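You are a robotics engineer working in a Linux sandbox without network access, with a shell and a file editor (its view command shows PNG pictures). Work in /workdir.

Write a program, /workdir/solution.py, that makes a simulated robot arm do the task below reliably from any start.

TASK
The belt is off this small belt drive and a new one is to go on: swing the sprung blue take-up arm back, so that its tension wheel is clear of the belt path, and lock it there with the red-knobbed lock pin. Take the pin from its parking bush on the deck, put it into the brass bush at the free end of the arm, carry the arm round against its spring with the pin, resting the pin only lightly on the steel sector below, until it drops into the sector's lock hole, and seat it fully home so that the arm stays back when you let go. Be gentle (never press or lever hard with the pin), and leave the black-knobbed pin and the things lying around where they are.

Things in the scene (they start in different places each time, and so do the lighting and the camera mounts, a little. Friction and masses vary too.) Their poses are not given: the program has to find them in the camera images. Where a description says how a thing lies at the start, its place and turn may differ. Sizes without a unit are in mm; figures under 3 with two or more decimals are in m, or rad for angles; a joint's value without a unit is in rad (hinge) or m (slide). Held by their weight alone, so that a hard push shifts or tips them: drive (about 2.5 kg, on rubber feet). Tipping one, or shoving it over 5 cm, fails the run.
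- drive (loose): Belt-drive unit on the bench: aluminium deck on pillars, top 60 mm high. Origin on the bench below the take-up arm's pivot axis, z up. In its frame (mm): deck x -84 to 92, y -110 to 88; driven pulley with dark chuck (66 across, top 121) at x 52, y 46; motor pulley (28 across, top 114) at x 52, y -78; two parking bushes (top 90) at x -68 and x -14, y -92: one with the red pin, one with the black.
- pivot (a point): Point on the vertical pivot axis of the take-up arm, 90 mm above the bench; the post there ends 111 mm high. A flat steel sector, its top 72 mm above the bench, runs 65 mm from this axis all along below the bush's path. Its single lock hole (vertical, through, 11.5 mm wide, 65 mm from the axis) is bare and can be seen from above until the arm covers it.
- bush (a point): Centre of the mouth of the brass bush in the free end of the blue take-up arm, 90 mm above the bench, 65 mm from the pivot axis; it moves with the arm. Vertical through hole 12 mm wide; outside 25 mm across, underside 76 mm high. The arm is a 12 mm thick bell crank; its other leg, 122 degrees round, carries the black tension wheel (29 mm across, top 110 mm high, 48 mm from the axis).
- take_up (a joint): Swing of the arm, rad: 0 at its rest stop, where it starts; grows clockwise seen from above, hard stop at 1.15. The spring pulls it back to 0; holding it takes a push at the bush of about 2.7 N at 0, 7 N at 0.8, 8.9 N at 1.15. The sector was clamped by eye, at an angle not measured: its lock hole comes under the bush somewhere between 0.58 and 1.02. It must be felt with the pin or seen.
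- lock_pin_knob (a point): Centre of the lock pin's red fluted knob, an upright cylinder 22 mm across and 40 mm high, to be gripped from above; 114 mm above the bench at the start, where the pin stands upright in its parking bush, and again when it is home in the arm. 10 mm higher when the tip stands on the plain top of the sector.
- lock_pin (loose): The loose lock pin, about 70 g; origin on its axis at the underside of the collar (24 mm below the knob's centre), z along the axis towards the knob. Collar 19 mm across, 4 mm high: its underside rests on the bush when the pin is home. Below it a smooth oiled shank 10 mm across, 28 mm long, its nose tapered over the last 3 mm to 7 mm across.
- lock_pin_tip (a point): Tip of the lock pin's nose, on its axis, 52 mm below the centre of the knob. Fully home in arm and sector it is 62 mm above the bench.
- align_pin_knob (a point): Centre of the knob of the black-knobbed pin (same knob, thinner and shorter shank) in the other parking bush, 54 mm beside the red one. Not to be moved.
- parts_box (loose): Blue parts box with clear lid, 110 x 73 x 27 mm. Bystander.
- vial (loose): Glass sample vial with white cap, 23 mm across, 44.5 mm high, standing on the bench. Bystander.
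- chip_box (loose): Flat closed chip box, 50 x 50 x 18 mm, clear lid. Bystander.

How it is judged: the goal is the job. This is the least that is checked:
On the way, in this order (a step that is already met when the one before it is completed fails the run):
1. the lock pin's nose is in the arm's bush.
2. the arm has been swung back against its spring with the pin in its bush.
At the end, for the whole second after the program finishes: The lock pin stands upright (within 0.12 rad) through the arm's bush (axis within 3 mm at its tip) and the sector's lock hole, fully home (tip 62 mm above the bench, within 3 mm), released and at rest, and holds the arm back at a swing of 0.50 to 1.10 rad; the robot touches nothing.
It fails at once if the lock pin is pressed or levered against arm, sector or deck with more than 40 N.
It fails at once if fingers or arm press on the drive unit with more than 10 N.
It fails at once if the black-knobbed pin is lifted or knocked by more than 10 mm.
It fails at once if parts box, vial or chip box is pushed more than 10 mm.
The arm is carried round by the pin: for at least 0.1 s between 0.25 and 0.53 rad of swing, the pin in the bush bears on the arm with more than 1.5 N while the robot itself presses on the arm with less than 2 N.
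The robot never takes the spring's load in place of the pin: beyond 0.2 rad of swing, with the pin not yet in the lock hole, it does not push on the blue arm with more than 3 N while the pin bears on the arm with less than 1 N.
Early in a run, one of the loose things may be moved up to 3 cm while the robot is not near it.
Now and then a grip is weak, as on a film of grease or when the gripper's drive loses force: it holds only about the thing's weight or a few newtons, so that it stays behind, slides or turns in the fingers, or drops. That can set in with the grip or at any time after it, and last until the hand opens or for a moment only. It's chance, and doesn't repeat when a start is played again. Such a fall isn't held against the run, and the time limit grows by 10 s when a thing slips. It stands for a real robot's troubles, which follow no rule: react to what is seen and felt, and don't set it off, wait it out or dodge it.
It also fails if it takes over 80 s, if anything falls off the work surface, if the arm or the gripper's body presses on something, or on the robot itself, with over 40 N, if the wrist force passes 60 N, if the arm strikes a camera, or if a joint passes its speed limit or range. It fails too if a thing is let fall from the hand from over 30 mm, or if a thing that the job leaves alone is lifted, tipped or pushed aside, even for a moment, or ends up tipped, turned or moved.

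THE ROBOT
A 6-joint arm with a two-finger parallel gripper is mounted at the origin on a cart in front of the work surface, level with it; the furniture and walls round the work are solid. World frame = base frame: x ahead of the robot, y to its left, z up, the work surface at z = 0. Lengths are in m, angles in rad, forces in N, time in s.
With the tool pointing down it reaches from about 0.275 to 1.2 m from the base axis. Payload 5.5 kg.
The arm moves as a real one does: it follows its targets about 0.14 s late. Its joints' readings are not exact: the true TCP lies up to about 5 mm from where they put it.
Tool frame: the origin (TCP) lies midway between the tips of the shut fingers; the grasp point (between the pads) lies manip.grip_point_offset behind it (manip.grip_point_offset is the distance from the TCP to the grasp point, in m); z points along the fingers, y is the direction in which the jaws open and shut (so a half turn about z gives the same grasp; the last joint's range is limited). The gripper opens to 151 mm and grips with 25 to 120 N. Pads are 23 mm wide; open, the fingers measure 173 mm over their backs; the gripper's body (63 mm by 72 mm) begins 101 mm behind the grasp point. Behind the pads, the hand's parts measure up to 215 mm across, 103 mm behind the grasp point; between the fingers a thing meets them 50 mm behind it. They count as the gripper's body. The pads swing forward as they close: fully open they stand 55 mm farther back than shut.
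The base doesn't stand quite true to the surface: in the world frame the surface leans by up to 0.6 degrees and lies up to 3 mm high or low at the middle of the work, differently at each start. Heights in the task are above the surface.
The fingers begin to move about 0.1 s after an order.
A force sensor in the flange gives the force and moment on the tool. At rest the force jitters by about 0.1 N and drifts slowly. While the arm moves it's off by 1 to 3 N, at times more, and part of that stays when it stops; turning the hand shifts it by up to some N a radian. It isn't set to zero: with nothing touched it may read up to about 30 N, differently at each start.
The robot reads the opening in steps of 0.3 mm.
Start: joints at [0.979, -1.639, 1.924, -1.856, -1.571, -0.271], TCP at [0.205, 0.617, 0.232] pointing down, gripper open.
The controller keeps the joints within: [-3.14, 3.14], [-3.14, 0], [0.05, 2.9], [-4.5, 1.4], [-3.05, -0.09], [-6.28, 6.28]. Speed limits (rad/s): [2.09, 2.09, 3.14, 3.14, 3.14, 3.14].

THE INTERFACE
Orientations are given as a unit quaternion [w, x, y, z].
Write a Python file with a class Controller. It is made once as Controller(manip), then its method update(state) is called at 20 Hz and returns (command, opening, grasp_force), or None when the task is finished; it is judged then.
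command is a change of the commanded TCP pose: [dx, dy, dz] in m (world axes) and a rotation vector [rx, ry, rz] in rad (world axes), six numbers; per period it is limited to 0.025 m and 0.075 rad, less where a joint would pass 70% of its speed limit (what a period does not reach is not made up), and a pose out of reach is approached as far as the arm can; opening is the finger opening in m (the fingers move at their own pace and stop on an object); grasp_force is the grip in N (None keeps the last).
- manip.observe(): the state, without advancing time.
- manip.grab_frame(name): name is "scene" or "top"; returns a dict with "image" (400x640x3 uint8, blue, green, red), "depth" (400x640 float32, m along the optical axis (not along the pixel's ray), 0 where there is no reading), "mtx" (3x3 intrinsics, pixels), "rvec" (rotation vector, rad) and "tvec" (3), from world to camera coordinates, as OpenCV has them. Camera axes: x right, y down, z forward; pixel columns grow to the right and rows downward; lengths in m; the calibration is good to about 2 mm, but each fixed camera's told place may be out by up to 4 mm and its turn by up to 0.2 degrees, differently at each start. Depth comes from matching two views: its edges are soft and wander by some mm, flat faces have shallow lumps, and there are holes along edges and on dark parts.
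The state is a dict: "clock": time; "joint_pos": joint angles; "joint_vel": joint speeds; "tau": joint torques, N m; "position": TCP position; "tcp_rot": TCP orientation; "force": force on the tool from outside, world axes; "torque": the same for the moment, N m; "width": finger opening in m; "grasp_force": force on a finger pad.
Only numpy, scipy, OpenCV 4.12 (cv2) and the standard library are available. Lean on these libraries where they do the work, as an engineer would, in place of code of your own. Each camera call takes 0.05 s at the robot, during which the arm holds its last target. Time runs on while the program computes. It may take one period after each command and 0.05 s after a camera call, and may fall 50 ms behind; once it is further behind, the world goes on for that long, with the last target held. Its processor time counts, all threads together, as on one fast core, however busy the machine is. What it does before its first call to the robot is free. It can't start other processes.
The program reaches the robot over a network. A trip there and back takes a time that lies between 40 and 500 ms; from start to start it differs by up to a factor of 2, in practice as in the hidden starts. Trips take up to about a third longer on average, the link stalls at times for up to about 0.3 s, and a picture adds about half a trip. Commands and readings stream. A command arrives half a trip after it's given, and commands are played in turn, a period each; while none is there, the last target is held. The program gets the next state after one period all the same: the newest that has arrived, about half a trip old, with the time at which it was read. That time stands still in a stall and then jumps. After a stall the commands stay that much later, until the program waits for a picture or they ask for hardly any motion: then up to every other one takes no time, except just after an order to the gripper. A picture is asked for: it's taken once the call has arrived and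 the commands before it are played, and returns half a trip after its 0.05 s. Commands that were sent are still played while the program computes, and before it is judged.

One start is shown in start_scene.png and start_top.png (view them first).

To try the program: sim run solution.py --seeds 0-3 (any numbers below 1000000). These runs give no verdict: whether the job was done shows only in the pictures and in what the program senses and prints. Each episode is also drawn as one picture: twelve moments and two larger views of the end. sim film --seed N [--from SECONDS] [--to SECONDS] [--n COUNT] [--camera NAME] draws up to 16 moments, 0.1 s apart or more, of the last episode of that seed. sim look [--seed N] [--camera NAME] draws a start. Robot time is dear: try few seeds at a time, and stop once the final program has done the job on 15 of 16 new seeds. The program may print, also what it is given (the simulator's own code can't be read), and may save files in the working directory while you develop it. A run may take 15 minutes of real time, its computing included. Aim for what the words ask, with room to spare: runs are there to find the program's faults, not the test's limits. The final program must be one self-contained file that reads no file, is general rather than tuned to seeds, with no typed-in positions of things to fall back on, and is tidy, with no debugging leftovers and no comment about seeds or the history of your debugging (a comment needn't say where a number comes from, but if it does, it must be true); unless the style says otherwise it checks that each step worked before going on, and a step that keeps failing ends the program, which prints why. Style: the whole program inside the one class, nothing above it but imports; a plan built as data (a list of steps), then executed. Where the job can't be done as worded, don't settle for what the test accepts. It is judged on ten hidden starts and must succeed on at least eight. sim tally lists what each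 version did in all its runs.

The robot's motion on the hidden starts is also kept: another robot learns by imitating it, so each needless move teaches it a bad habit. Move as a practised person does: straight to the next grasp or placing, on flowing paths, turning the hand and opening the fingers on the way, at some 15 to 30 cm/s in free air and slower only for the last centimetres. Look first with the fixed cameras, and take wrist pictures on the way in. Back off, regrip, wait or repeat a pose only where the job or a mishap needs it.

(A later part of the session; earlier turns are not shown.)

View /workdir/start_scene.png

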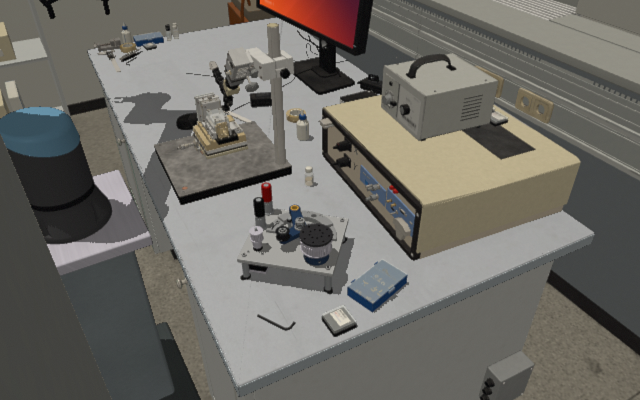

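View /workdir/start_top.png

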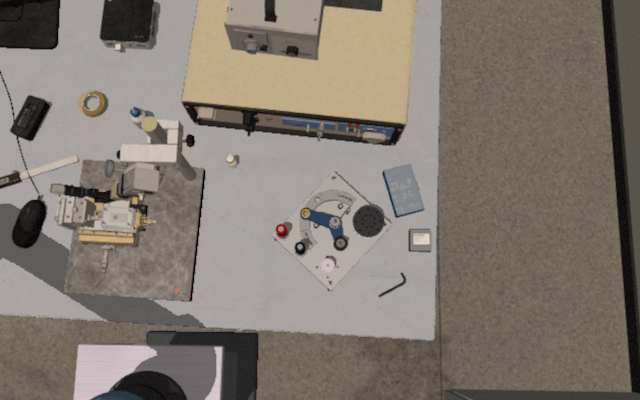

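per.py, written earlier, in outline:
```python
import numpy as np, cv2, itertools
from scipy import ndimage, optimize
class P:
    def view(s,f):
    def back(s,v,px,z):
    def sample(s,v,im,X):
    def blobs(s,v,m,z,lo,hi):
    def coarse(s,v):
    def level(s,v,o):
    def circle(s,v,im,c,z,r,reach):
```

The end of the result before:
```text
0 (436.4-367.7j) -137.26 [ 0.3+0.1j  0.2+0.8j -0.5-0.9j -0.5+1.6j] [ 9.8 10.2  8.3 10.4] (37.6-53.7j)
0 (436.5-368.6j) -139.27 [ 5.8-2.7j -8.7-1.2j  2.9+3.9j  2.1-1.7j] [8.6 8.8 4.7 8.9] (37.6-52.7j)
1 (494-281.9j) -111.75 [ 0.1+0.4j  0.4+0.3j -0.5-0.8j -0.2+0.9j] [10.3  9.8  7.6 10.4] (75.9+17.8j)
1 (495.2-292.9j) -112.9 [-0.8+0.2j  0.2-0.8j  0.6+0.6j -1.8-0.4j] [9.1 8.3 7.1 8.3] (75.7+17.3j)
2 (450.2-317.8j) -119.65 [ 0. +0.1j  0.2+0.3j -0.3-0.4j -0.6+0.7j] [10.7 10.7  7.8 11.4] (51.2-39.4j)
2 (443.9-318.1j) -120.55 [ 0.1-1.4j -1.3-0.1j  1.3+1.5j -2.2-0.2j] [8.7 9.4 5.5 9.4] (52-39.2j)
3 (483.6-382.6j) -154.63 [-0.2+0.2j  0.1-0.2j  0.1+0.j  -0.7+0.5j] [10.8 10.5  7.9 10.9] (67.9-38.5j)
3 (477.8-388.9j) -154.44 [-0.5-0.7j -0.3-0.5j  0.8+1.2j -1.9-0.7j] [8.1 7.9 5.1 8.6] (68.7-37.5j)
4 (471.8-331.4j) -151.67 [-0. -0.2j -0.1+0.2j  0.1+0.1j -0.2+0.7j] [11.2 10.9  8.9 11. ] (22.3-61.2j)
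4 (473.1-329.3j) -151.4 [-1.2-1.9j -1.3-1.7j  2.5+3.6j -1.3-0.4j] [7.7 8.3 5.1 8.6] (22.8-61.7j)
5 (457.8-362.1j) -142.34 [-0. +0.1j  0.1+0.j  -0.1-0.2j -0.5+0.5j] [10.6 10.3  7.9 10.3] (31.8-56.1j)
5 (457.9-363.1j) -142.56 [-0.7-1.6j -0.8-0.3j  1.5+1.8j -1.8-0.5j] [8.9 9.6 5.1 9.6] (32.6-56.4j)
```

```bash
cd /workdir; (sed 's/^class P:/import pickle\nfrom scipy.spatial.transform import Rotation as Rot\nfrom scipy.interpolate import BPoly\nclass Controller:/' per.py; cat <<'E'
    def __init__(s,m): s.m=m;s.g=None;s.op=.05;s.log=[];s.fr=[]
    def grab(s,n):
        f=s.m.grab_frame(n);s.fr.append((n,f,s.m.observe()));return s.view(f)
    def update(s,st):
        s.st=st
        if s.g is None: s.cmd=st['position'].copy();s.g=s.run()
        s.log.append((st,s.cmd.copy()))
        d=next(s.g,None)
        if d is None:
            pickle.dump((s.log,s.fr),open('data/h%d.pkl'%abs(s.log[0][0]['force'][0]*1000),'wb'));return None
        s.cmd+=d[:3];return d,s.op,40
    def move(s,pts,v,rv=np.zeros(3)):
        c=BPoly(np.array([s.cmd,*pts])[:,None,:],[0,1])(np.linspace(0,1,200));L=np.r_[0,np.cumsum(np.linalg.norm(np.diff(c,axis=0),axis=1))]
        n=int(max(L[-1]/v*1.5,.5)/.05);u=(1-np.cos(np.linspace(0,np.pi,n+1)))/2
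        for a,b in zip(u,u[1:]): yield np.r_[np.array([np.interp(b*L[-1],L,c[:,k]) for k in range(3)])-s.cmd,rv*(b-a)]
    def wait(s,n):
        for _ in range(n): yield np.zeros(6)
    def run(s):
        t=s.grab('top');sc=s.grab('scene');e,o,w,px=s.coarse(t);k=o+w*(px-.092j)
        ray=k-complex(*sc['eye'][:2]);a=np.angle(ray)
        R=Rot.from_euler('xz',[np.pi,a]);q=s.st['tcp_rot'];rv=(R*Rot.from_quat([*q[1:],q[0]]).inv()).as_rotvec()
        yield from s.move([[.29,.2,.36],[.26,-.15,.36],[k.real-.03,k.imag,.3],[k.real,k.imag,.15]],.3,rv)
        yield from s.wait(8);s.grab('scene');s.grab('top');print(s.cmd-s.st['position'],k)
        yield from s.wait(8)
E
) > probe2.py; sim run probe2.py --seeds 6-11; ls data
```

```text
seed 6: ran (7.89 s)
  peaks (forces smoothed over 0.04 s; joint_speed as a share of its limit): {'wrist_N': 1.35, 'joint_speed': 0.56}
  printed:
    [ 1.78296148e-04 -7.17422226e-05 -4.42957465e-04] (0.45153137909522456-0.2528694398076693j)
seed 7: ran (7.96 s)
  peaks (forces smoothed over 0.04 s; joint_speed as a share of its limit): {'wrist_N': 1.78, 'joint_speed': 0.59}
  printed:
    [ 5.43401974e-05 -3.80985946e-05 -1.02846038e-04] (0.3730749721035963-0.3001169969517842j)
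seed 8: ran (7.67 s)
  peaks (forces smoothed over 0.04 s; joint_speed as a share of its limit): {'wrist_N': 3.11, 'joint_speed': 0.58}
  printed:
    [ 1.40072812e-04 -7.11475269e-05 -3.53558701e-04] (0.3984641229875624-0.25995407174463425j)
seed 9: ran (7.57 s)
  peaks (forces smoothed over 0.04 s; joint_speed as a share of its limit): {'wrist_N': 1.59, 'joint_speed': 0.57}
  printed:
    [ 1.49600622e-05 -1.33311095e-05 -2.57296103e-05] (0.3946764113324993-0.21665881432788425j)
seed 10: ran (7.85 s)
  peaks (forces smoothed over 0.04 s; joint_speed as a share of its limit): {'wrist_N': 1.35, 'joint_speed': 0.6}
  printed:
    [ 1.38316701e-04 -7.62629900e-05 -4.15172942e-04] (0.3578840773136947-0.2774609678430465j)
seed 11: ran (7.62 s)
  peaks (forces smoothed over 0.04 s; joint_speed as a share of its limit): {'wrist_N': 2.91, 'joint_speed': 0.54}
  printed:
    [ 1.46419853e-04 -5.06914141e-05 -3.06062372e-04] (0.48281517274844504-0.19521643995118465j)
seed 6 drawn, picture: /workdir/pics/film_12_6.png
seed 7 drawn, picture: /workdir/pics/film_12_7.png
seed 8 drawn, picture: /workdir/pics/film_12_8.png
seed 9 drawn, picture: /workdir/pics/film_12_9.png
seed 10 drawn, picture: /workdir/pics/film_12_10.png
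seed 11 drawn, picture: /workdir/pics/film_12_11.png
6 run
h14087.pkl
h317.pkl
h5031.pkl
h5967.pkl
h9431.pkl
h9542.pkl
p0.pkl
p1.pkl
p2.pkl
p3.pkl
p4.pkl
p5.pkl
```

```bash
cd /workdir; cat > t3.py <<'E'
from per import *
import pickle,glob
np.set_printoptions(precision=2,suppress=True,linewidth=200)
s=P();T=[];D=[]
for fn in sorted(glob.glob('data/h*')):
    log,fr=pickle.load(open(fn,'rb'));n,f,st=fr[2];v=s.view(f);h=v['P']@[*st['position'],1];u,w=(h[:2]/h[2]).round().astype(int)
    print(fn,st['width'],st['force']-log[0][0]['force'])
    sl=np.s_[w-70:w+40,u-40:u+40];im=cv2.resize(cv2.LUT(f['image'][sl],((np.arange(256)/255)**.7*255).astype('u1')),None,fx=7,fy=7,interpolation=cv2.INTER_CUBIC);cv2.drawMarker(im,(283,493),(0,255,0));T.append(im)
    d=cv2.applyColorMap(np.clip((f['depth'][sl]-h[2]+.12)/.24*255,0,255).astype('u1'),cv2.COLORMAP_TURBO);d[f['depth'][sl]==0]=255;D.append(cv2.resize(d,None,fx=7,fy=7,interpolation=0))
cv2.imwrite('c0.png',np.vstack([np.hstack(T[:3]),np.hstack(T[3:])]));cv2.imwrite('d0.png',np.vstack([np.hstack(D[:3]),np.hstack(D[3:])]))
E
python3 t3.py
```

View /workdir/c0.png

View /workdir/d0.png

View /workdir/pics/film_12_11.png

```text
data/h14087.pkl 0.049867999999999996 [-0.42 -0.41  0.58]
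data/h317.pkl 0.049867999999999996 [-0.18  0.44  0.14]
data/h5031.pkl 0.049867999999999996 [ 0.16 -0.07  0.64]
data/h5967.pkl 0.049867999999999996 [-0.3   0.06  0.47]
data/h9431.pkl 0.049867999999999996 [-0.32 -0.38  0.19]
data/h9542.pkl 0.049867999999999996 [ 0.05 -0.04  0.51]
```

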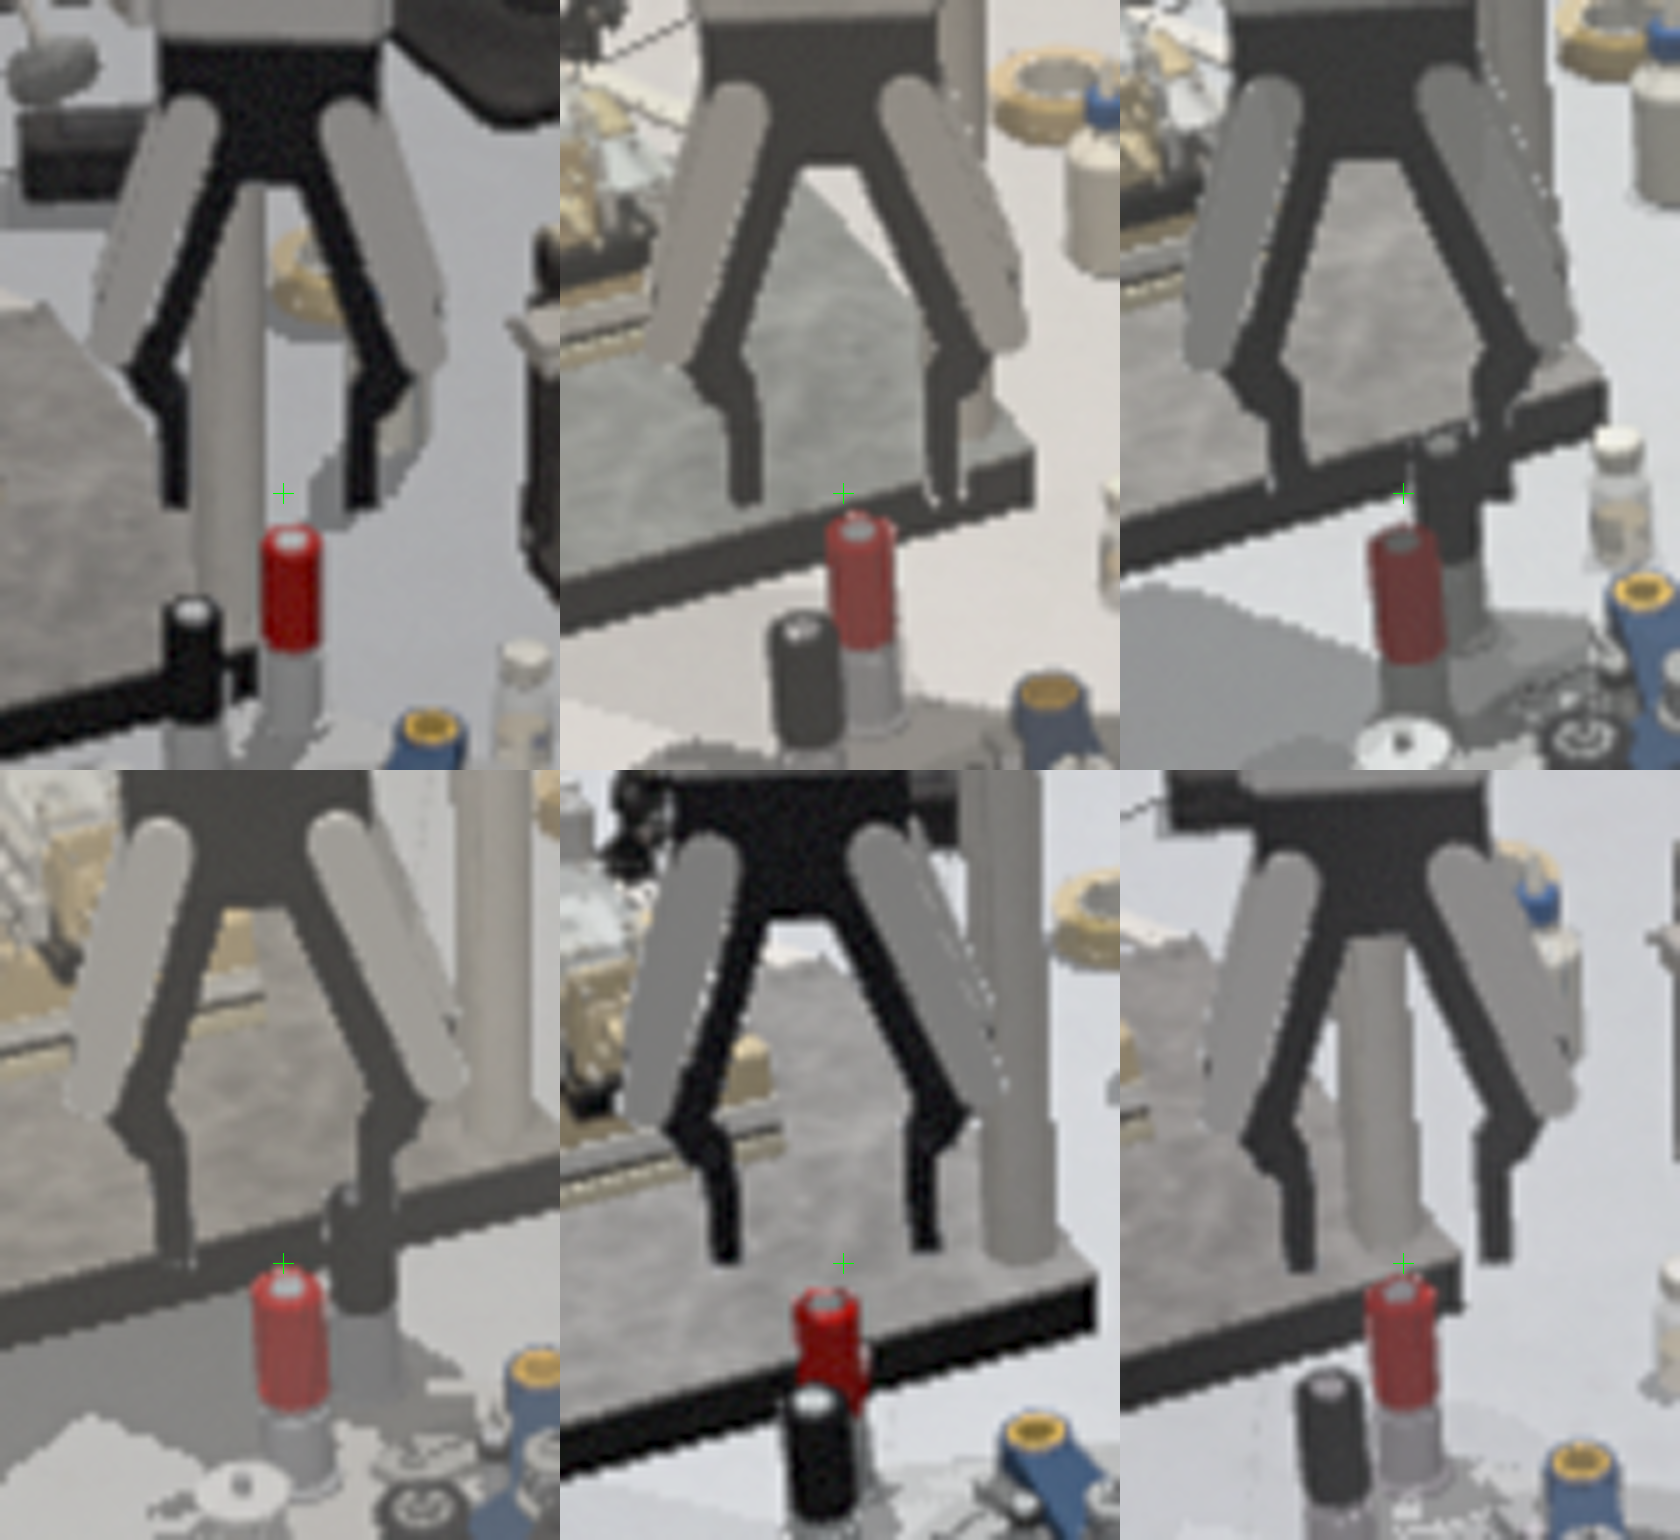

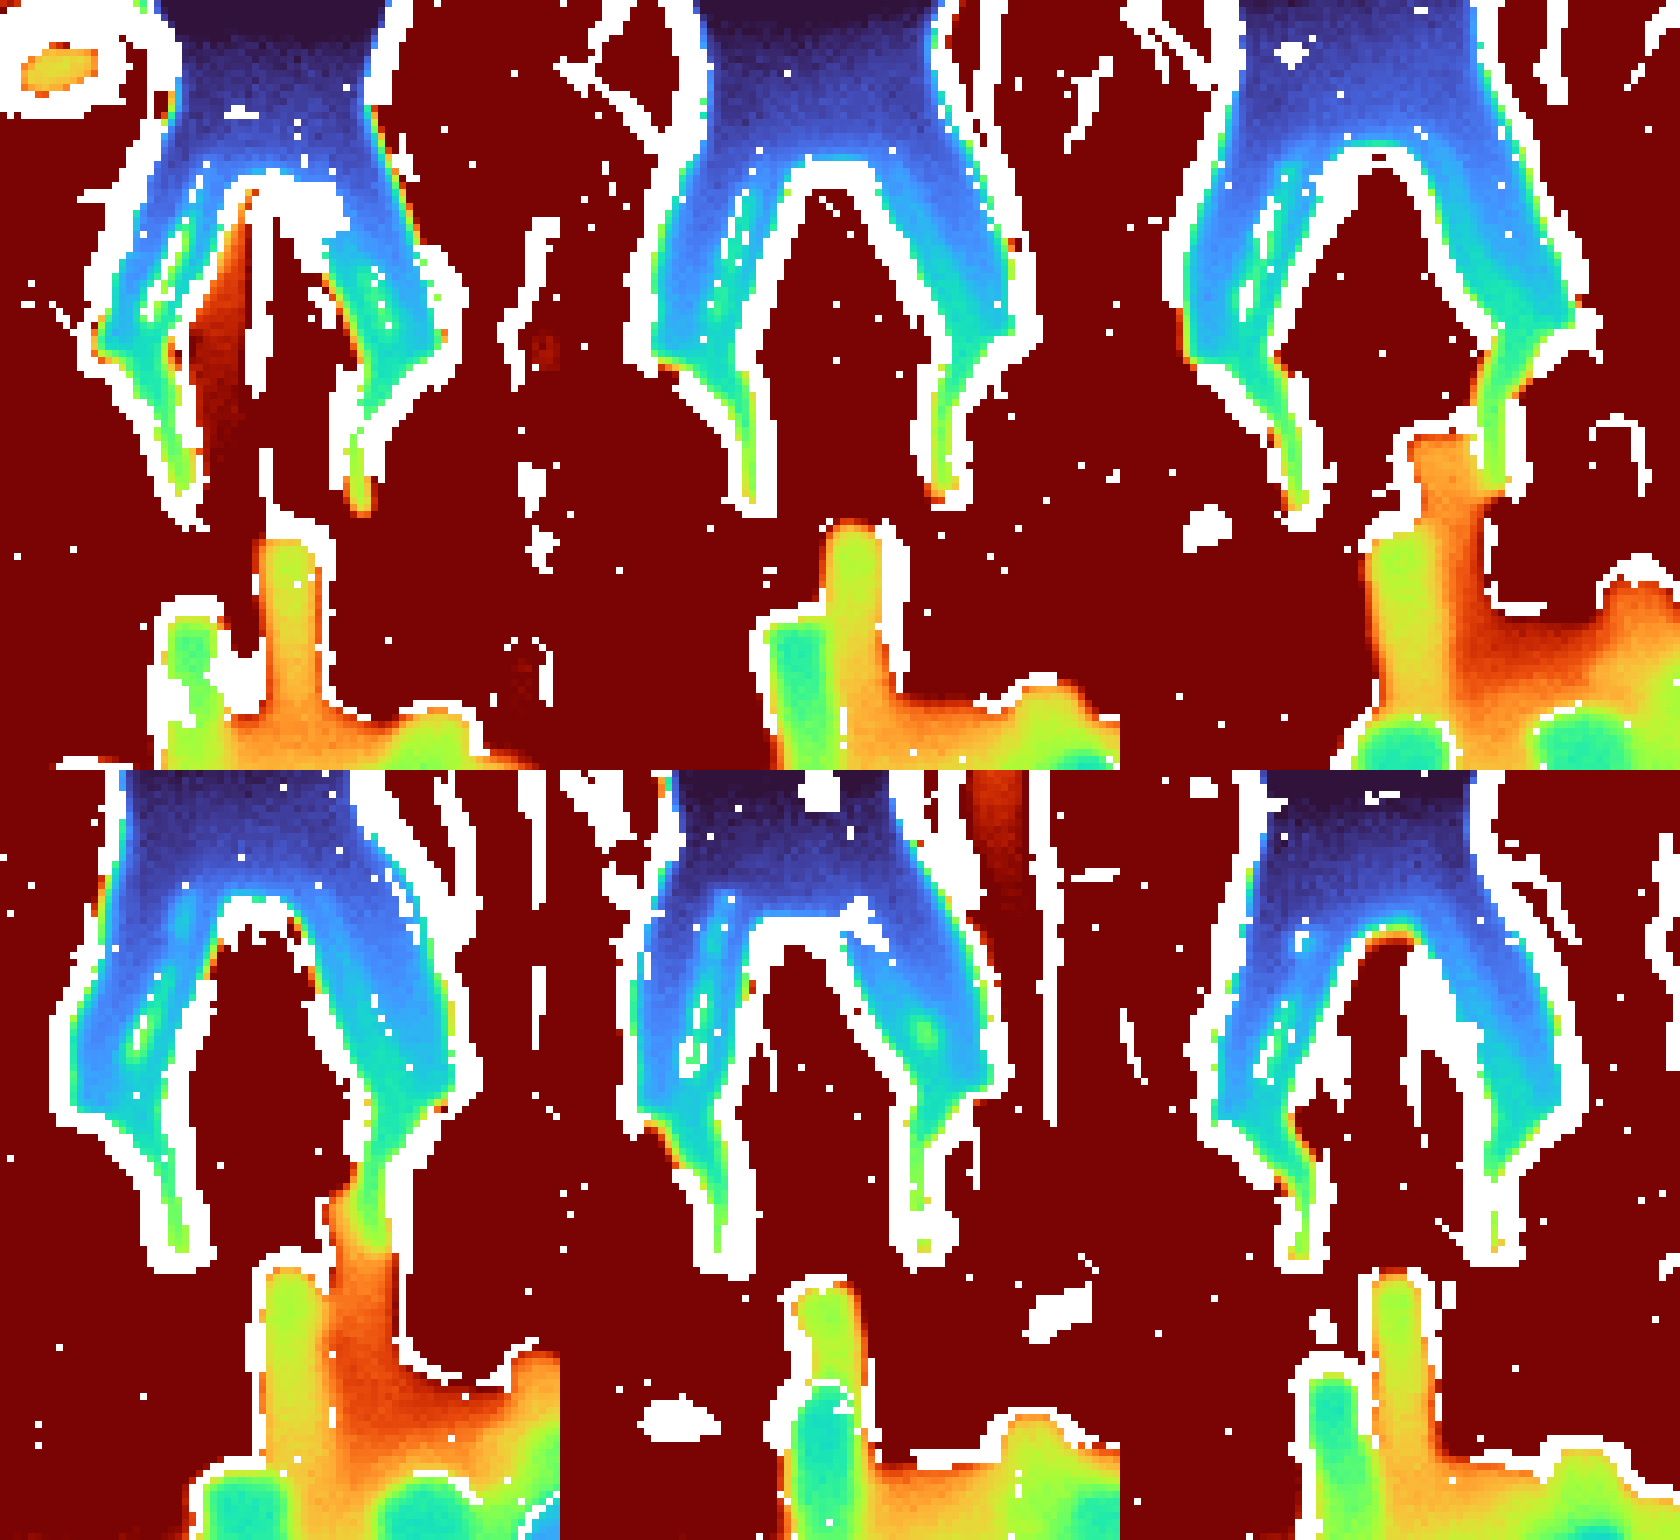

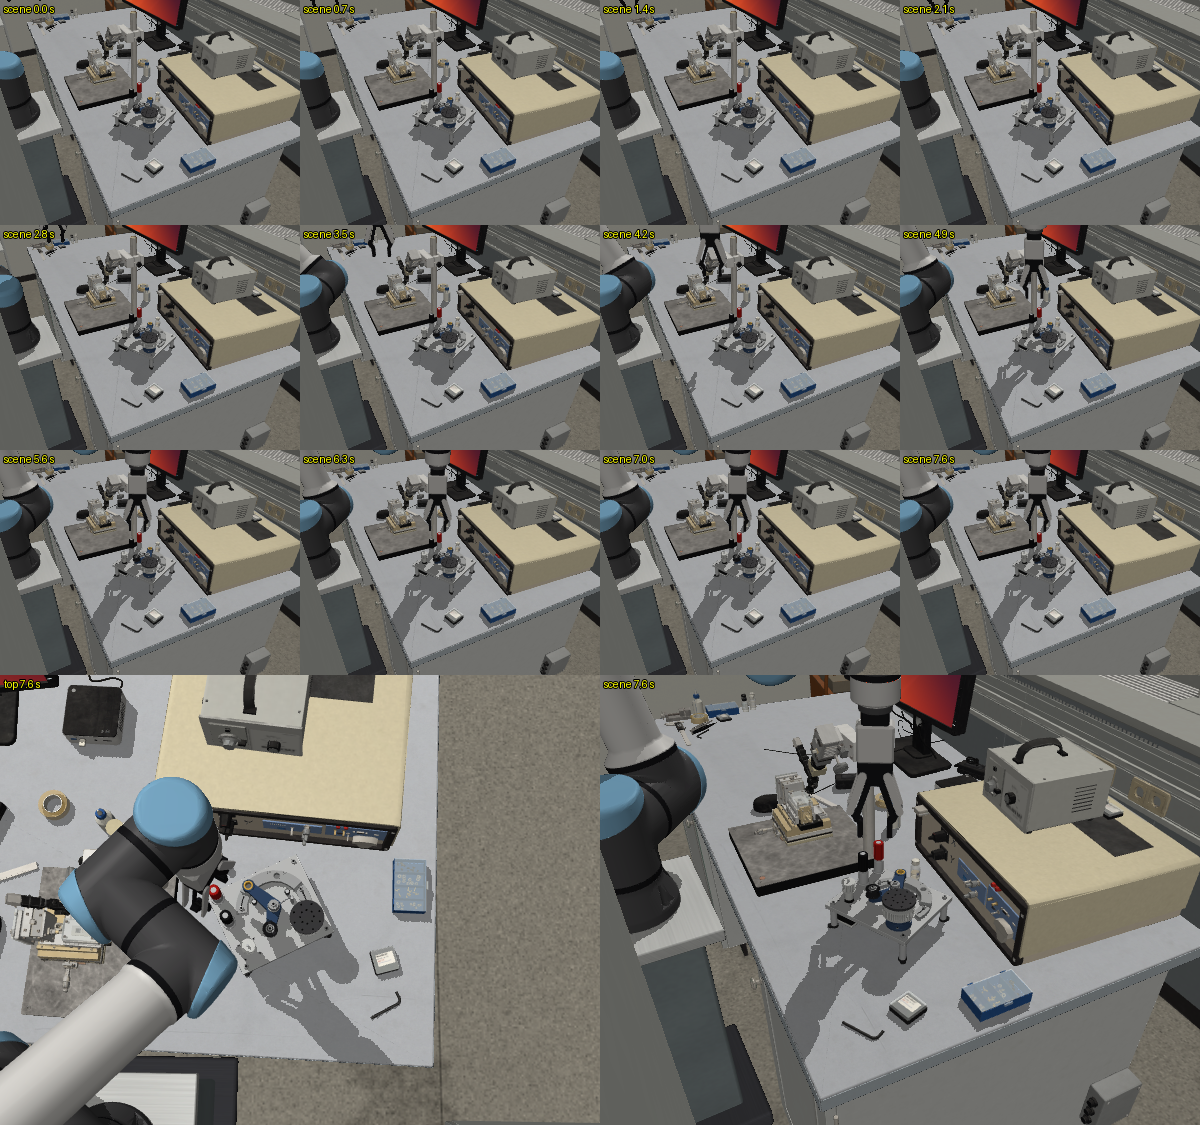

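```bash
cd /workdir; cat > t4.py <<'E'
from per import *
import pickle,glob
from scipy.spatial.transform import Rotation as Rot
np.set_printoptions(precision=1,suppress=True,linewidth=200)
s=P();T=[];D=[]
for fn in sorted(glob.glob('data/h*')):
    log,fr=pickle.load(open(fn,'rb'));n,f,st=fr[2];v=s.view(f);st=log[-1][0];q=st['tcp_rot'];R=Rot.from_quat([*q[1:],q[0]]).as_matrix();p=st['position']
    L=(v['pts']-p)@R
    print(fn,np.array([np.nanmedian(L[...,0][(abs(L[...,1])<.02)&(abs(L[...,2]+h)<.008)&(abs(L[...,0])<.07)]) for h in np.arange(.11,.26,.015)])*1e3)
    h,y=np.mgrid[.24:-.02:521j,-.07:.07:281j];X=p+np.dstack([np.full(h.shape,-.015),y,-h])@R.T
    im=np.dstack([s.sample(v,v['image'][...,k],X) for k in range(3)]).copy();T.append(im)
    t=s.view(fr[0][1]);e,o,w,px=s.coarse(t);c=w*(px-.092j)
    for vv in (t,v):
        pl=s.level(vv,o);z=.134+pl@[c.real,c.imag,1];k,sc=s.circle(vv,vv['image'][...,1].astype('f4'),o+c,z,.0055,.014);print('  knob',(np.array([k.real,k.imag,z])-p)@R*1e3,round(sc,1))
    D.append(cv2.resize(fr[3][1]['image'][100:330,190:420],(281,281)))
im=np.vstack([np.hstack(T),np.hstack(D)])
for h in range(0,240,20): cv2.putText(im,'_%d'%h,(0,480-2*h),0,.4,(0,255,0))
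cv2.imwrite('o.png',im)
for st,c in log[::4]: print(round(st['clock'],2),c*1e3,st['position']*1e3,st['force']-log[0][0]['force'],round(st['width']*1e3,1))
E
python3 t4.py 2>/dev/null
```

View /workdir/o.png

```text
data/h14087.pkl [ -0.4 -12.9 -18.9 -17.4 -18.8 -20.7 -21.4 -21.6 -21.8 -17.6 -17.5]
  knob [ 2.4  2.5 21.2] 10.7
  knob [ 4.3  2.9 21.8] 8.4
data/h317.pkl [ -2.5 -12.  -17.3 -17.1 -18.7 -20.6 -20.3 -20.6 -20.5 -16.5 -15.3]
  knob [ 0.8  1.3 15.9] 11.5
  knob [ 2.7  4.3 16.3] 6.7
data/h5031.pkl [ -1.6  -7.7 -14.9 -14.3 -15.4 -18.6 -18.3 -17.9 -19.5 -16.7 -17.1]
  knob [-0.8  0.1 10.7] 10.2
  knob [16.7 -1.6 16.7] 7.0
data/h5967.pkl [  2.8  -4.7 -14.  -15.8 -16.1 -19.7 -20.5 -20.5 -20.1 -18.8 -16.1]
  knob [-0.2  0.1 11.8] 9.2
  knob [-0.3  1.2  9.4] 8.1
data/h9431.pkl [ -8.7 -10.2 -17.8 -18.7 -19.2 -24.1 -24.1 -23.6 -24.3 -23.1 -20.6]
  knob [ 1.1  1.4 18.6] 10.6
  knob [-8.  -5.7 10.1] 5.9
data/h9542.pkl [ -1.5  -6.9 -14.6 -16.3 -18.2 -22.2 -22.2 -21.7 -21.5 -18.7 -16.2]
  knob [-0.2 -0.5 15. ] 9.6
  knob [-1.  -1.5 10.6] 6.2
0.0 [205.  616.9 232. ] [205.  616.9 232. ] [0. 0. 0.] 150.7
0.5 [205.7 613.2 233.1] [205.  616.7 232.1] [-0.1  0.   0.2] 148.8
0.69 [207.9 602.1 236.5] [205.6 613.4 233. ] [ 0.   0.6 -0. ] 124.4
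0.9 [211.5 583.9 241.9] [207.8 602.7 236.2] [ 0.   0.8 -0.7] 84.7
0.95 [216.1 558.7 249.1] [208.5 599.  237.4] [-0.5  1.5 -1. ] 76.4
1.3 [221.7 526.8 257.8] [212.6 578.2 243.6] [-0.1  2.1 -0.5] 49.9
1.48 [228.  488.6 267.6] [215.7 561.1 248.3] [-0.5  0.9 -0. ] 49.9
1.69 [234.8 444.6 278.2] [221.5 529.1 257.2] [-1.3  0.7 -0.4] 49.9
1.9 [241.9 395.5 288.9] [228.1 489.7 267.4] [-0.7  1.  -0.4] 49.9
2.1 [249.2 341.9 299.3] [235. 446. 278.] [-0.7  1.1 -0.1] 49.9
2.3 [256.9 284.8 308.9] [242.2 397.1 288.7] [-0.2  1.6  0.3] 49.9
2.49 [265.  224.9 317.1] [249.4 346.  298.7] [ 0.3 -0.6  0.6] 49.9
2.68 [273.8 163.3 323.6] [256.8 291.5 308. ] [-0.1  1.  -0.2] 49.9
2.89 [283.9 101.  327.7] [265.4 229.4 316.7] [-1.3 -0.2 -0.7] 49.9
3.09 [295.5  39.3 328.8] [274.3 168.  323.2] [0.6 1.6 0.6] 49.9
3.29 [309.3 -20.5 326.3] [284.2 106.1 327.4] [-0.5  0.3 -0.3] 49.9
3.5 [325.7 -77.  319.7] [296.3  42.2 328.6] [ 0.5  0.4 -0.1] 49.9
3.7 [ 345.  -128.2  308. ] [309.9 -17.5 326.4] [-1.   0.3  0.1] 49.9
3.9 [ 366.8 -171.9  290.8] [325.9 -74.  319.9] [-0.2  0.7  0.2] 49.9
4.1 [ 389.6 -206.1  268.1] [ 344.8 -125.4  308.5] [-0.5 -0.6  0.6] 49.9
4.29 [ 410.9 -229.6  241.5] [ 365.3 -167.9  292.3] [-0.   0.5  1.1] 49.9
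4.5 [ 428.1 -243.2  214. ] [ 388.8 -204.2  269.1] [-0.1 -1.   0.5] 49.9
4.69 [ 439.8 -249.7  189. ] [ 409.1 -227.4  243.9] [-0.3 -0.6  1.3] 49.9
4.89 [ 446.8 -252.2  169.2] [ 426.5 -241.9  216.5] [ 0.9 -0.1 -0. ] 49.9
5.1 [ 450.2 -252.8  156. ] [ 439.1 -249.2  190.4] [ 1.  -0.9 -0.1] 49.9
5.29 [ 451.5 -252.9  150.2] [ 446.  -251.9  171. ] [0.2 0.  0.2] 49.9
5.5 [ 451.5 -252.9  150. ] [ 449.9 -252.7  156.9] [ 0.4 -0.2  0.7] 49.9
5.67 [ 451.5 -252.9  150. ] [ 451.2 -252.8  151.2] [0.5 0.2 0.5] 49.9
6.24 [ 451.5 -252.9  150. ] [ 451.5 -252.9  150. ] [0.  0.3 0.5] 49.9
6.44 [ 451.5 -252.9  150. ] [ 451.5 -252.9  150. ] [-0.   0.1  0.4] 49.9
```

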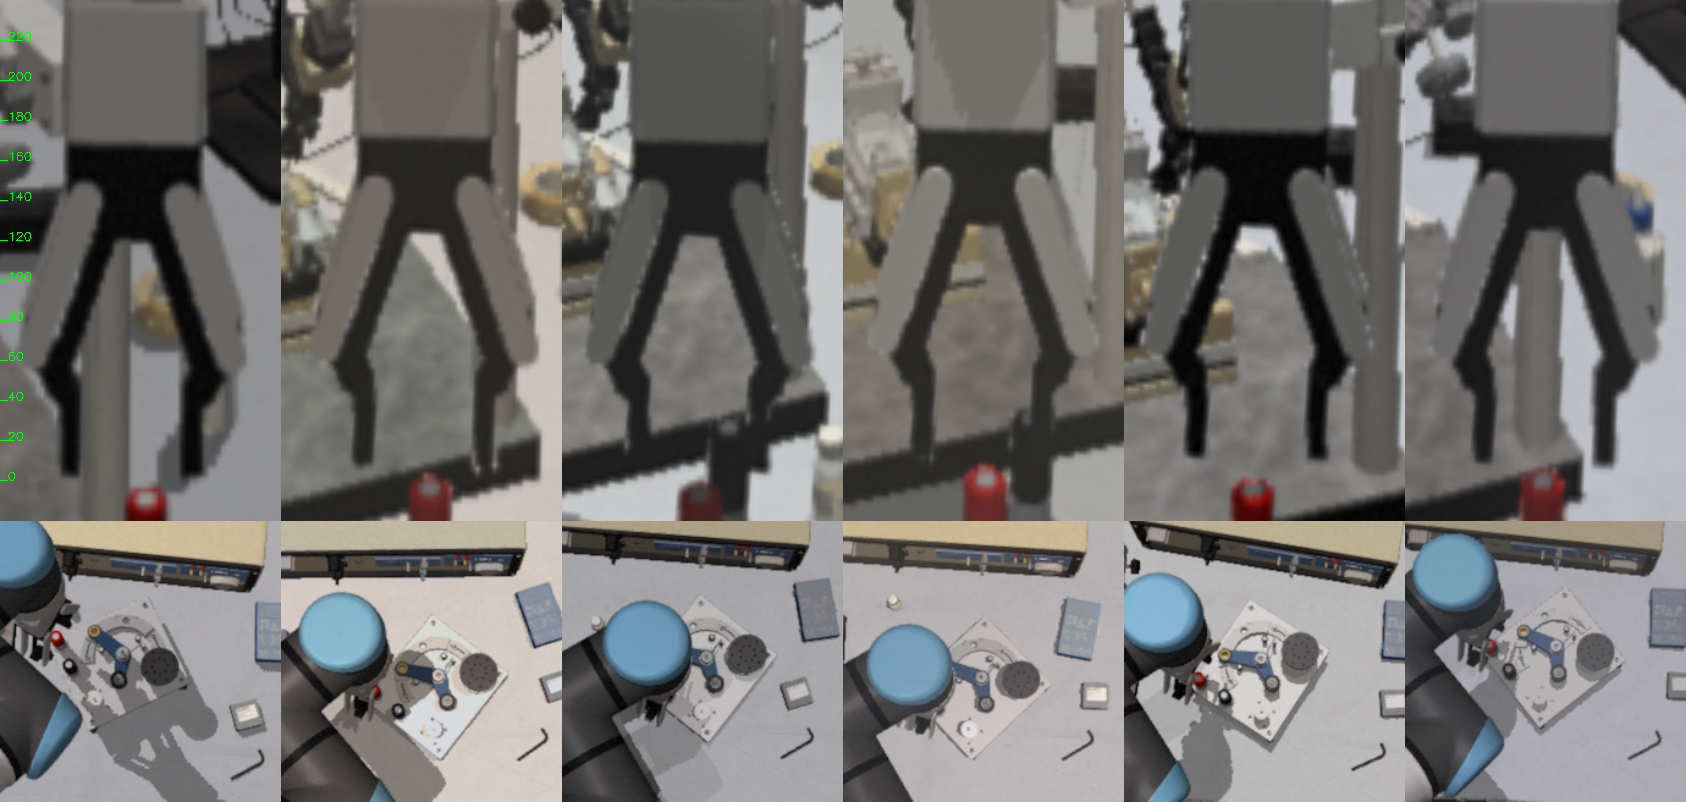

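```bash
cd /workdir; cat > head.py <<'E'
import itertools

import cv2
import numpy as np
from scipy.interpolate import BPoly
from scipy.spatial import cKDTree
from scipy.spatial.transform import Rotation


class Controller:
    """Locks the take-up arm of the belt drive back with the red-knobbed pin.

    Points in a horizontal plane are complex numbers; a pose of the drive is the pair
    (origin, turn), which maps its point c to origin + turn * c. Units are m, rad, N, s.
    """

    # The drive, in its own frame.
    PARKS = (-0.068 - 0.092j, -0.014 - 0.092j)
    CHUCK = 0.052 + 0.046j
    ARM_LENGTH = 0.065
    BUSH = ARM_LENGTH * np.exp(1j * np.radians(205.2))
    WHEEL = 0.048 * np.exp(1j * np.radians(205.2 + 122))
    HOLE_RANGE = (0.58, 1.02)
    SECTOR_TOP, BUSH_TOP, WHEEL_TOP, CHUCK_TOP, KNOB_TOP = 0.072, 0.090, 0.110, 0.121, 0.134
    CAP_RADIUS, BRASS_RADIUS = 0.0055, 0.0095

    # The hand.
    PERIOD = 0.05
    SIGHT_OPENING = 0.050
    GRIP_FORCE = 60.0
    GRIP_DEPTH = 0.031          # fingertips below the top of the knob
    HOVER = 0.018               # fingertips above the top of the knob
E
cat > vision.py <<'E'

    # ------------------------------------------------------------------ seeing

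    def look(self, name):
        """A picture with its projection, camera position and world points."""
        frame = self.manip.grab_frame(name)
        rot = cv2.Rodrigues(np.asarray(frame["rvec"], float))[0]
        shift, mtx, depth = np.ravel(frame["tvec"]), np.asarray(frame["mtx"]), frame["depth"]
        v, u = np.indices(depth.shape)
        local = np.dstack([(u - mtx[0, 2]) / mtx[0, 0] * depth, (v - mtx[1, 2]) / mtx[1, 1] * depth, depth])
        points = (local - shift) @ rot
        points[depth == 0] = np.nan
        blue, green, red = cv2.split(frame["image"].astype(np.float32))
        return {"image": frame["image"], "points": points, "eye": -rot.T @ shift,
                "projection": mtx @ np.c_[rot, shift],
                "light": green, "dark": -green, "yellow": red - blue, "not_red": green - 0.7 * red}

    @staticmethod
    def xyz(point, z):
        return np.stack(np.broadcast_arrays(np.real(point), np.imag(point), z), axis=-1)

    @staticmethod
    def sample(view, channel, points):
        """Values of a channel at a two-dimensional array of world points."""
        pixel = points @ view["projection"][:, :3].T + view["projection"][:, 3]
        pixel = (pixel[..., :2] / pixel[..., 2:]).astype(np.float32)
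        return cv2.remap(view[channel], pixel, None, cv2.INTER_LINEAR, borderMode=cv2.BORDER_REPLICATE)

    def contrast(self, view, channel, high, low):
        """For each row of point pairs, how consistently the channel falls from high to low."""
        step = self.sample(view, channel, high) - self.sample(view, channel, low)
        return (np.sign(step) * np.sqrt(abs(step))).mean(axis=1)

    @staticmethod
    def best_on_grid(score, guess, reach):
        """The point near guess with the highest score, and that score."""
        for half, count in ((reach, int(reach / 0.001) + 1), (0.002, 21)):
            ticks = np.linspace(-half, half, count)
            grid = (guess + ticks[:, None] + 1j * ticks).reshape(-1, 1)
            scores = score(grid)
            guess = grid[scores.argmax(), 0]
        return guess, scores.max()

    def disc_score(self, view, channel, centres, z, radius):
        ring = np.exp(2j * np.pi * np.arange(32) / 32)
        return self.contrast(view, channel, self.xyz(centres + (radius - 0.002) * ring, z),
                             self.xyz(centres + (radius + 0.002) * ring, z))

    def find_disc(self, view, channel, guess, z, radius, reach):
        return self.best_on_grid(lambda grid: self.disc_score(view, channel, grid, z, radius), guess, reach)

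    @staticmethod
    def fit_pose(model, seen):
        """The pose that best lays the model points on the seen ones, and each point's misfit."""
        model, seen = np.asarray(model), np.asarray(seen)
        turn = np.exp(1j * np.angle(np.vdot(model - model.mean(), seen - seen.mean())))
        origin = seen.mean() - turn * model.mean()
        return (origin, turn), abs(origin + turn * model - seen)

    @staticmethod
    def fit_bench(view, centre):
        """The height of the bench round centre as this camera sees it, as a function of place."""
        points = view["points"][::2, ::2].reshape(-1, 3)
        points = points[(abs(points[:, :2] @ [1, 1j] - centre) < 0.25) & (abs(points[:, 2]) < 0.018)]
        terms = np.c_[points[:, :2], np.ones(len(points))]
        flat = abs(points[:, 2] - np.median(points[:, 2])) < 0.006
        for _ in range(3):
            plane = np.linalg.lstsq(terms[flat], points[flat, 2], rcond=None)[0]
            flat = abs(terms @ plane - points[:, 2]) < 0.005
        return lambda place: plane[0] * np.real(place) + plane[1] * np.imag(place) + plane[2]

    @staticmethod
    def blobs(view, mask, z, smallest, largest):
        """Places of the mask's patches of a fitting size, taking them to lie at height z."""
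        mask = cv2.morphologyEx(mask.astype(np.uint8), cv2.MORPH_CLOSE, np.ones((3, 3), np.uint8))
        _, _, stats, centres = cv2.connectedComponentsWithStats(mask)
        area = stats[:, cv2.CC_STAT_AREA]
        centres = centres[(area >= smallest) & (area <= largest)]
        rays = np.c_[centres, np.ones(len(centres))] @ np.linalg.inv(view["projection"][:, :3]).T
        return (view["eye"] + rays * (z - view["eye"][2]) / rays[:, 2:])[:, :2] @ [1, 1j]

    def rough_pose(self, top):
        """The drive's pose and the red pin's parking place from patches of colour, or None."""
        hue, sat, val = cv2.split(cv2.cvtColor(top["image"], cv2.COLOR_BGR2HSV))
        z = top["points"][..., 2]
        red = ((hue < 8) | (hue > 170)) & (sat > 110) & (val > 40)
        brass = (hue > 10) & (hue < 38) & (sat > 80) & (val > 60) & ~(abs(z - self.BUSH_TOP) > 0.035)
        chuck = (val < 130) & (abs(z - self.CHUCK_TOP) < 0.018)
        best, least = None, 0.008
        for park, *seen in itertools.product(self.PARKS, self.blobs(top, red, self.KNOB_TOP, 20, 300),
                                             self.blobs(top, brass, self.BUSH_TOP, 10, 140),
                                             self.blobs(top, chuck, self.CHUCK_TOP, 400, 1200)):
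            pose, misfit = self.fit_pose([park, self.BUSH, self.CHUCK], seen)
            if misfit.max() < least:
                best, least = (pose, park), misfit.max()
        return best

    def refine_pose(self, view, bench, pose, marks, reach):
        """Fits the drive to those marks that show up where they belong; None if under three do."""
        origin, turn = pose
        model, seen = [], []
        for point, height, radius, channel in marks:
            guess = origin + turn * point
            centre, score = self.find_disc(view, channel, guess, bench(guess) + height, radius, reach)
            if score > 2.5:
                model.append(point)
                seen.append(centre)
        while len(model) >= 3:
            pose, misfit = self.fit_pose(model, seen)
            if misfit.max() < 0.002:
                return pose
            del model[misfit.argmax()], seen[misfit.argmax()]
        return None

    def marks(self):
        """Round features that both cameras see: place, height, radius, channel."""
        return [(self.BUSH, self.BUSH_TOP, self.BRASS_RADIUS, "yellow"),
                (self.WHEEL, self.WHEEL_TOP, 0.008, "light"),
                *((park, self.KNOB_TOP, self.CAP_RADIUS, "light") for park in self.PARKS)]

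    def pose_in_scene(self, scene, pose):
        """The drive's pose as the scene camera has it, within some cm of the given one, or None."""
        origin, turn = pose
        floor = self.scene_bench(origin)
        bush, _ = self.find_disc(scene, "yellow", origin + turn * self.BUSH,
                                 floor + self.BUSH_TOP, self.BRASS_RADIUS, 0.05)
        cap, _ = self.find_disc(scene, "not_red", bush + turn * (self.park - self.BUSH),
                                floor + self.KNOB_TOP, self.CAP_RADIUS, 0.022)
        pose, _ = self.fit_pose([self.BUSH, self.park], [bush, cap])
        return self.refine_pose(scene, self.scene_bench, pose, self.marks(), 0.005)

    def find_hole(self, scene):
        """The swing at which the dark lock hole lies, or None if it does not stand out."""
        origin, turn = self.scene_pose
        swings = np.arange(self.HOLE_RANGE[0] - 0.02, self.HOLE_RANGE[1] + 0.02, 0.004)
        places = origin + turn * self.bush_at(swings)
        z = self.scene_bench(places.mean()) + self.SECTOR_TOP
        scores = self.disc_score(scene, "dark", places[:, None], z, 0.00575)
        self.hole_score = scores.max() #DEV
        return swings[scores.argmax()] if scores.max() > 2.0 else None

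    def bush_at(self, swing):
        return self.BUSH * np.exp(-1j * swing)

    def hand_error(self, scene):
        """Where the scene camera sees the hand, less where the joints put it; None if unseen.

        The hand faces the camera at SIGHT_OPENING. The outline is that of its dark parts on one side,
        in mm (across + 1j * up from the TCP), with the dark side to the left of each stroke.
        """
        strokes = [(30 + 171.5j, 2 + 171.5j), (0 + 124.5j, 7 + 124.5j), (10 + 121j, 31 + 65.5j),
                   (42 + 66.5j, 17.5 + 140.5j), (19 + 150j, 24 + 152.5j),
                   (24.7 + 38j, 24.7 + 14j), (34 + 14j, 34 + 38j)]
        edge = np.concatenate([np.linspace(a, b, int(abs(b - a) / 2)) for a, b in strokes])
        outward = np.concatenate([np.full(int(abs(b - a) / 2), -2j * (b - a) / abs(b - a)) for a, b in strokes])
        tcp, axes = self.state["position"], self.attitude.as_matrix()

        def on_face(points, shifts):
            points = np.r_[points, -points.conj()] / 1000 + shifts
            return tcp + np.stack(np.broadcast_arrays(-0.015, points.real, -points.imag), axis=-1) @ axes.T

        shift, score = self.best_on_grid(lambda grid: self.contrast(
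            scene, "light", on_face(edge + outward, grid), on_face(edge - outward, grid)), 0j, 0.018)
        self.hand_score = score #DEV
        return axes @ [0, shift.real, -shift.imag] if score > 2.5 else None
E
cat > t5.py <<'E'
import pickle,glob,time
exec(open('head.py').read()+open('vision.py').read())
np.set_printoptions(precision=1,suppress=True,linewidth=220)
class M:
    def grab_frame(s,f): return f
for fn in sorted(glob.glob('data/[hp]*')):
    d=pickle.load(open(fn,'rb'));fr=d['fr'] if 'data/p' in fn else [a[1] for a in d[1]]
    s=Controller();s.manip=M();t0=time.time();top=s.look(fr[0]);sc=s.look(fr[1])
    pose,s.park=s.rough_pose(top);b=s.fit_bench(top,pose[0]);s.scene_bench=s.fit_bench(sc,pose[0])
    mk=s.marks()+[(s.CHUCK,s.CHUCK_TOP,.033,'dark')]
    pose=s.refine_pose(top,b,pose,mk,.006);s.scene_pose=sp=s.pose_in_scene(sc,pose)
    def res(v,b,p,mk): return np.array([((s.find_disc(v,ch,p[0]+p[1]*c,b(p[0]+p[1]*c)+z,r,.004)[0]-p[0])/p[1]-c)*1e3 for c,z,r,ch in mk])
    print(fn,'t',round(time.time()-t0,2),'dyaw',round(np.degrees(np.angle(sp[1]/pose[1])),2),'hole',s.find_hole(sc),s.hole_score)
    print('   ',res(top,b,pose,mk),res(sc,s.scene_bench,sp,mk[:4]))
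    if 'data/h' in fn:
        v=s.look(fr[2]);s.state=st=d[0][-1][0];q=st['tcp_rot'];s.attitude=Rotation.from_quat([*q[1:],q[0]])
        p2=s.pose_in_scene(v,sp);print('    hand',s.hand_error(v)@s.attitude.as_matrix()*1e3,s.hand_score,'moved',np.round((p2[0]-sp[0])*1e3,1),np.degrees(np.angle(p2[1]/sp[1])))
E
python3 t5.py
```

```text
data/h14087.pkl t 0.07 dyaw -0.55 hole 0.9520000000000003 5.664843
    [-0. -0.j   0.1+0.2j  0.3+0.1j  0. -0.4j  0.3+0.1j] [-0. +0.4j  1.9+3.5j  0.2-0.5j -0.3-0.1j]
    hand [ 0.  -4.2  6. ] 7.753877 moved (-0+0j) -0.03195974217107298
data/h317.pkl t 0.06 dyaw 0.1 hole 0.9120000000000003 6.961523
    [ 0.1-0.1j -0.1+0.1j -0.1-0.1j  0.3+0.6j  0.3-0.3j] [ 0.3-0.3j  3.8+2.1j -0.4-0.4j  0.4+0.7j]
    hand [0.  1.4 2. ] 7.714056 moved (-0.4-0.6j) 0.06194232672802085
data/h5031.pkl t 0.05 dyaw -0.44 hole 0.9760000000000003 7.2743983
    [ 0. +0.3j -0.4-0.1j  0.3+0.3j  0.5+0.4j -0.4-0.8j] [ 0. +0.j   3.3+1.7j -0.3-0.3j  0.4+0.1j]
    hand [-0.  -1.4  3.8] 6.3804617 moved (1.7-0.7j) 1.4271155304643133
data/h5967.pkl t 0.04 dyaw -0.24 hole 0.9680000000000003 5.3135133
    [ 0.4-0.1j -0.6-0.j   0.4+0.4j  0.1+0.1j -0.2-0.6j] [-0. +0.j   3. +2.2j  0.4-0.1j -0.7+0.1j]
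    hand [ 0.  -0.2 -2.4] 7.1078854 moved (0.3-0.2j) 0.5126564226072816
data/h9431.pkl t 0.05 dyaw -0.08 hole 0.9160000000000003 7.4341946
    [-0. -0.j   0.2+0.1j -0.1-0.3j  0.1+0.3j -0.1-0.3j] [-0.2-0.1j  3.4+0.9j  0.9+0.j  -0.4-0.j ]
    hand [-0.  -3.4 -0.8] 8.447984 moved (0.1-0.1j) 0.13973961462952061
data/h9542.pkl t 0.04 dyaw 0.45 hole 0.7800000000000001 6.6492705
    [ 0. -0.3j  0.1+0.2j -0.3-0.3j -0. +0.3j  0.1+0.2j] [ 0. -0.3j  3.6+1.2j -0.3-0.j   0.3+0.3j]
    hand [-0.  -0.2  0.8] 8.248769 moved (0.5-0.3j) 0.43793279442949146
data/p0.pkl t 0.05 dyaw 0.62 hole 0.8040000000000002 7.0228133
    [ 0.1+0.4j -0.6+0.8j  0.4-0.4j  0.4+0.4j -0.1-1.3j] [-0.1+0.1j  3.1+0.7j -0.1+0.1j  0.4-0.4j]
data/p1.pkl t 0.04 dyaw 0.07 hole 0.8760000000000002 5.861348
    [ 0.3-0.1j -0.2-0.1j  0.6+0.2j -0. +0.6j -0.6-0.7j] [ 0.1-0.2j  2.9+0.3j  0.1+0.3j -0.4+0.j ]
data/p2.pkl t 0.05 dyaw 0.18 hole 0.9520000000000003 6.4253035
    [-0.2-0.1j -0.2-0.1j  0.3+0.2j  0.2+0.4j -0.1-0.3j] [ 0. +0.j   3.6+0.6j  0.7-0.1j -0.7+0.1j]
data/p3.pkl t 0.04 dyaw 0.79 hole 0.648 6.5146875
    [-0.1-0.2j -0.4-0.j   0.2-0.1j  0.1+0.2j  0.4+0.j ] [-0.2-0.4j  2.9+0.4j  0.2+0.4j -0.2-0.4j]
data/p4.pkl t 0.04 dyaw 0.02 hole 0.7680000000000001 6.859726
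    [ 0.4-0.2j -0.2+0.1j  0.1-0.3j -0.1+0.3j  0.2-0.1j] [ 0. +0.4j  3.6+4.6j -0. -0.4j -0. +0.j ]
data/p5.pkl t 0.05 dyaw 0.54 hole 1.0000000000000004 7.7556944
    [-0.1-0.2j  0. +0.j  -0. +0.3j  0.2-0.1j -0. +0.j ] [ 0.2-0.1j  3.4+1.7j  0.2-0.1j -0.2+0.4j]
```

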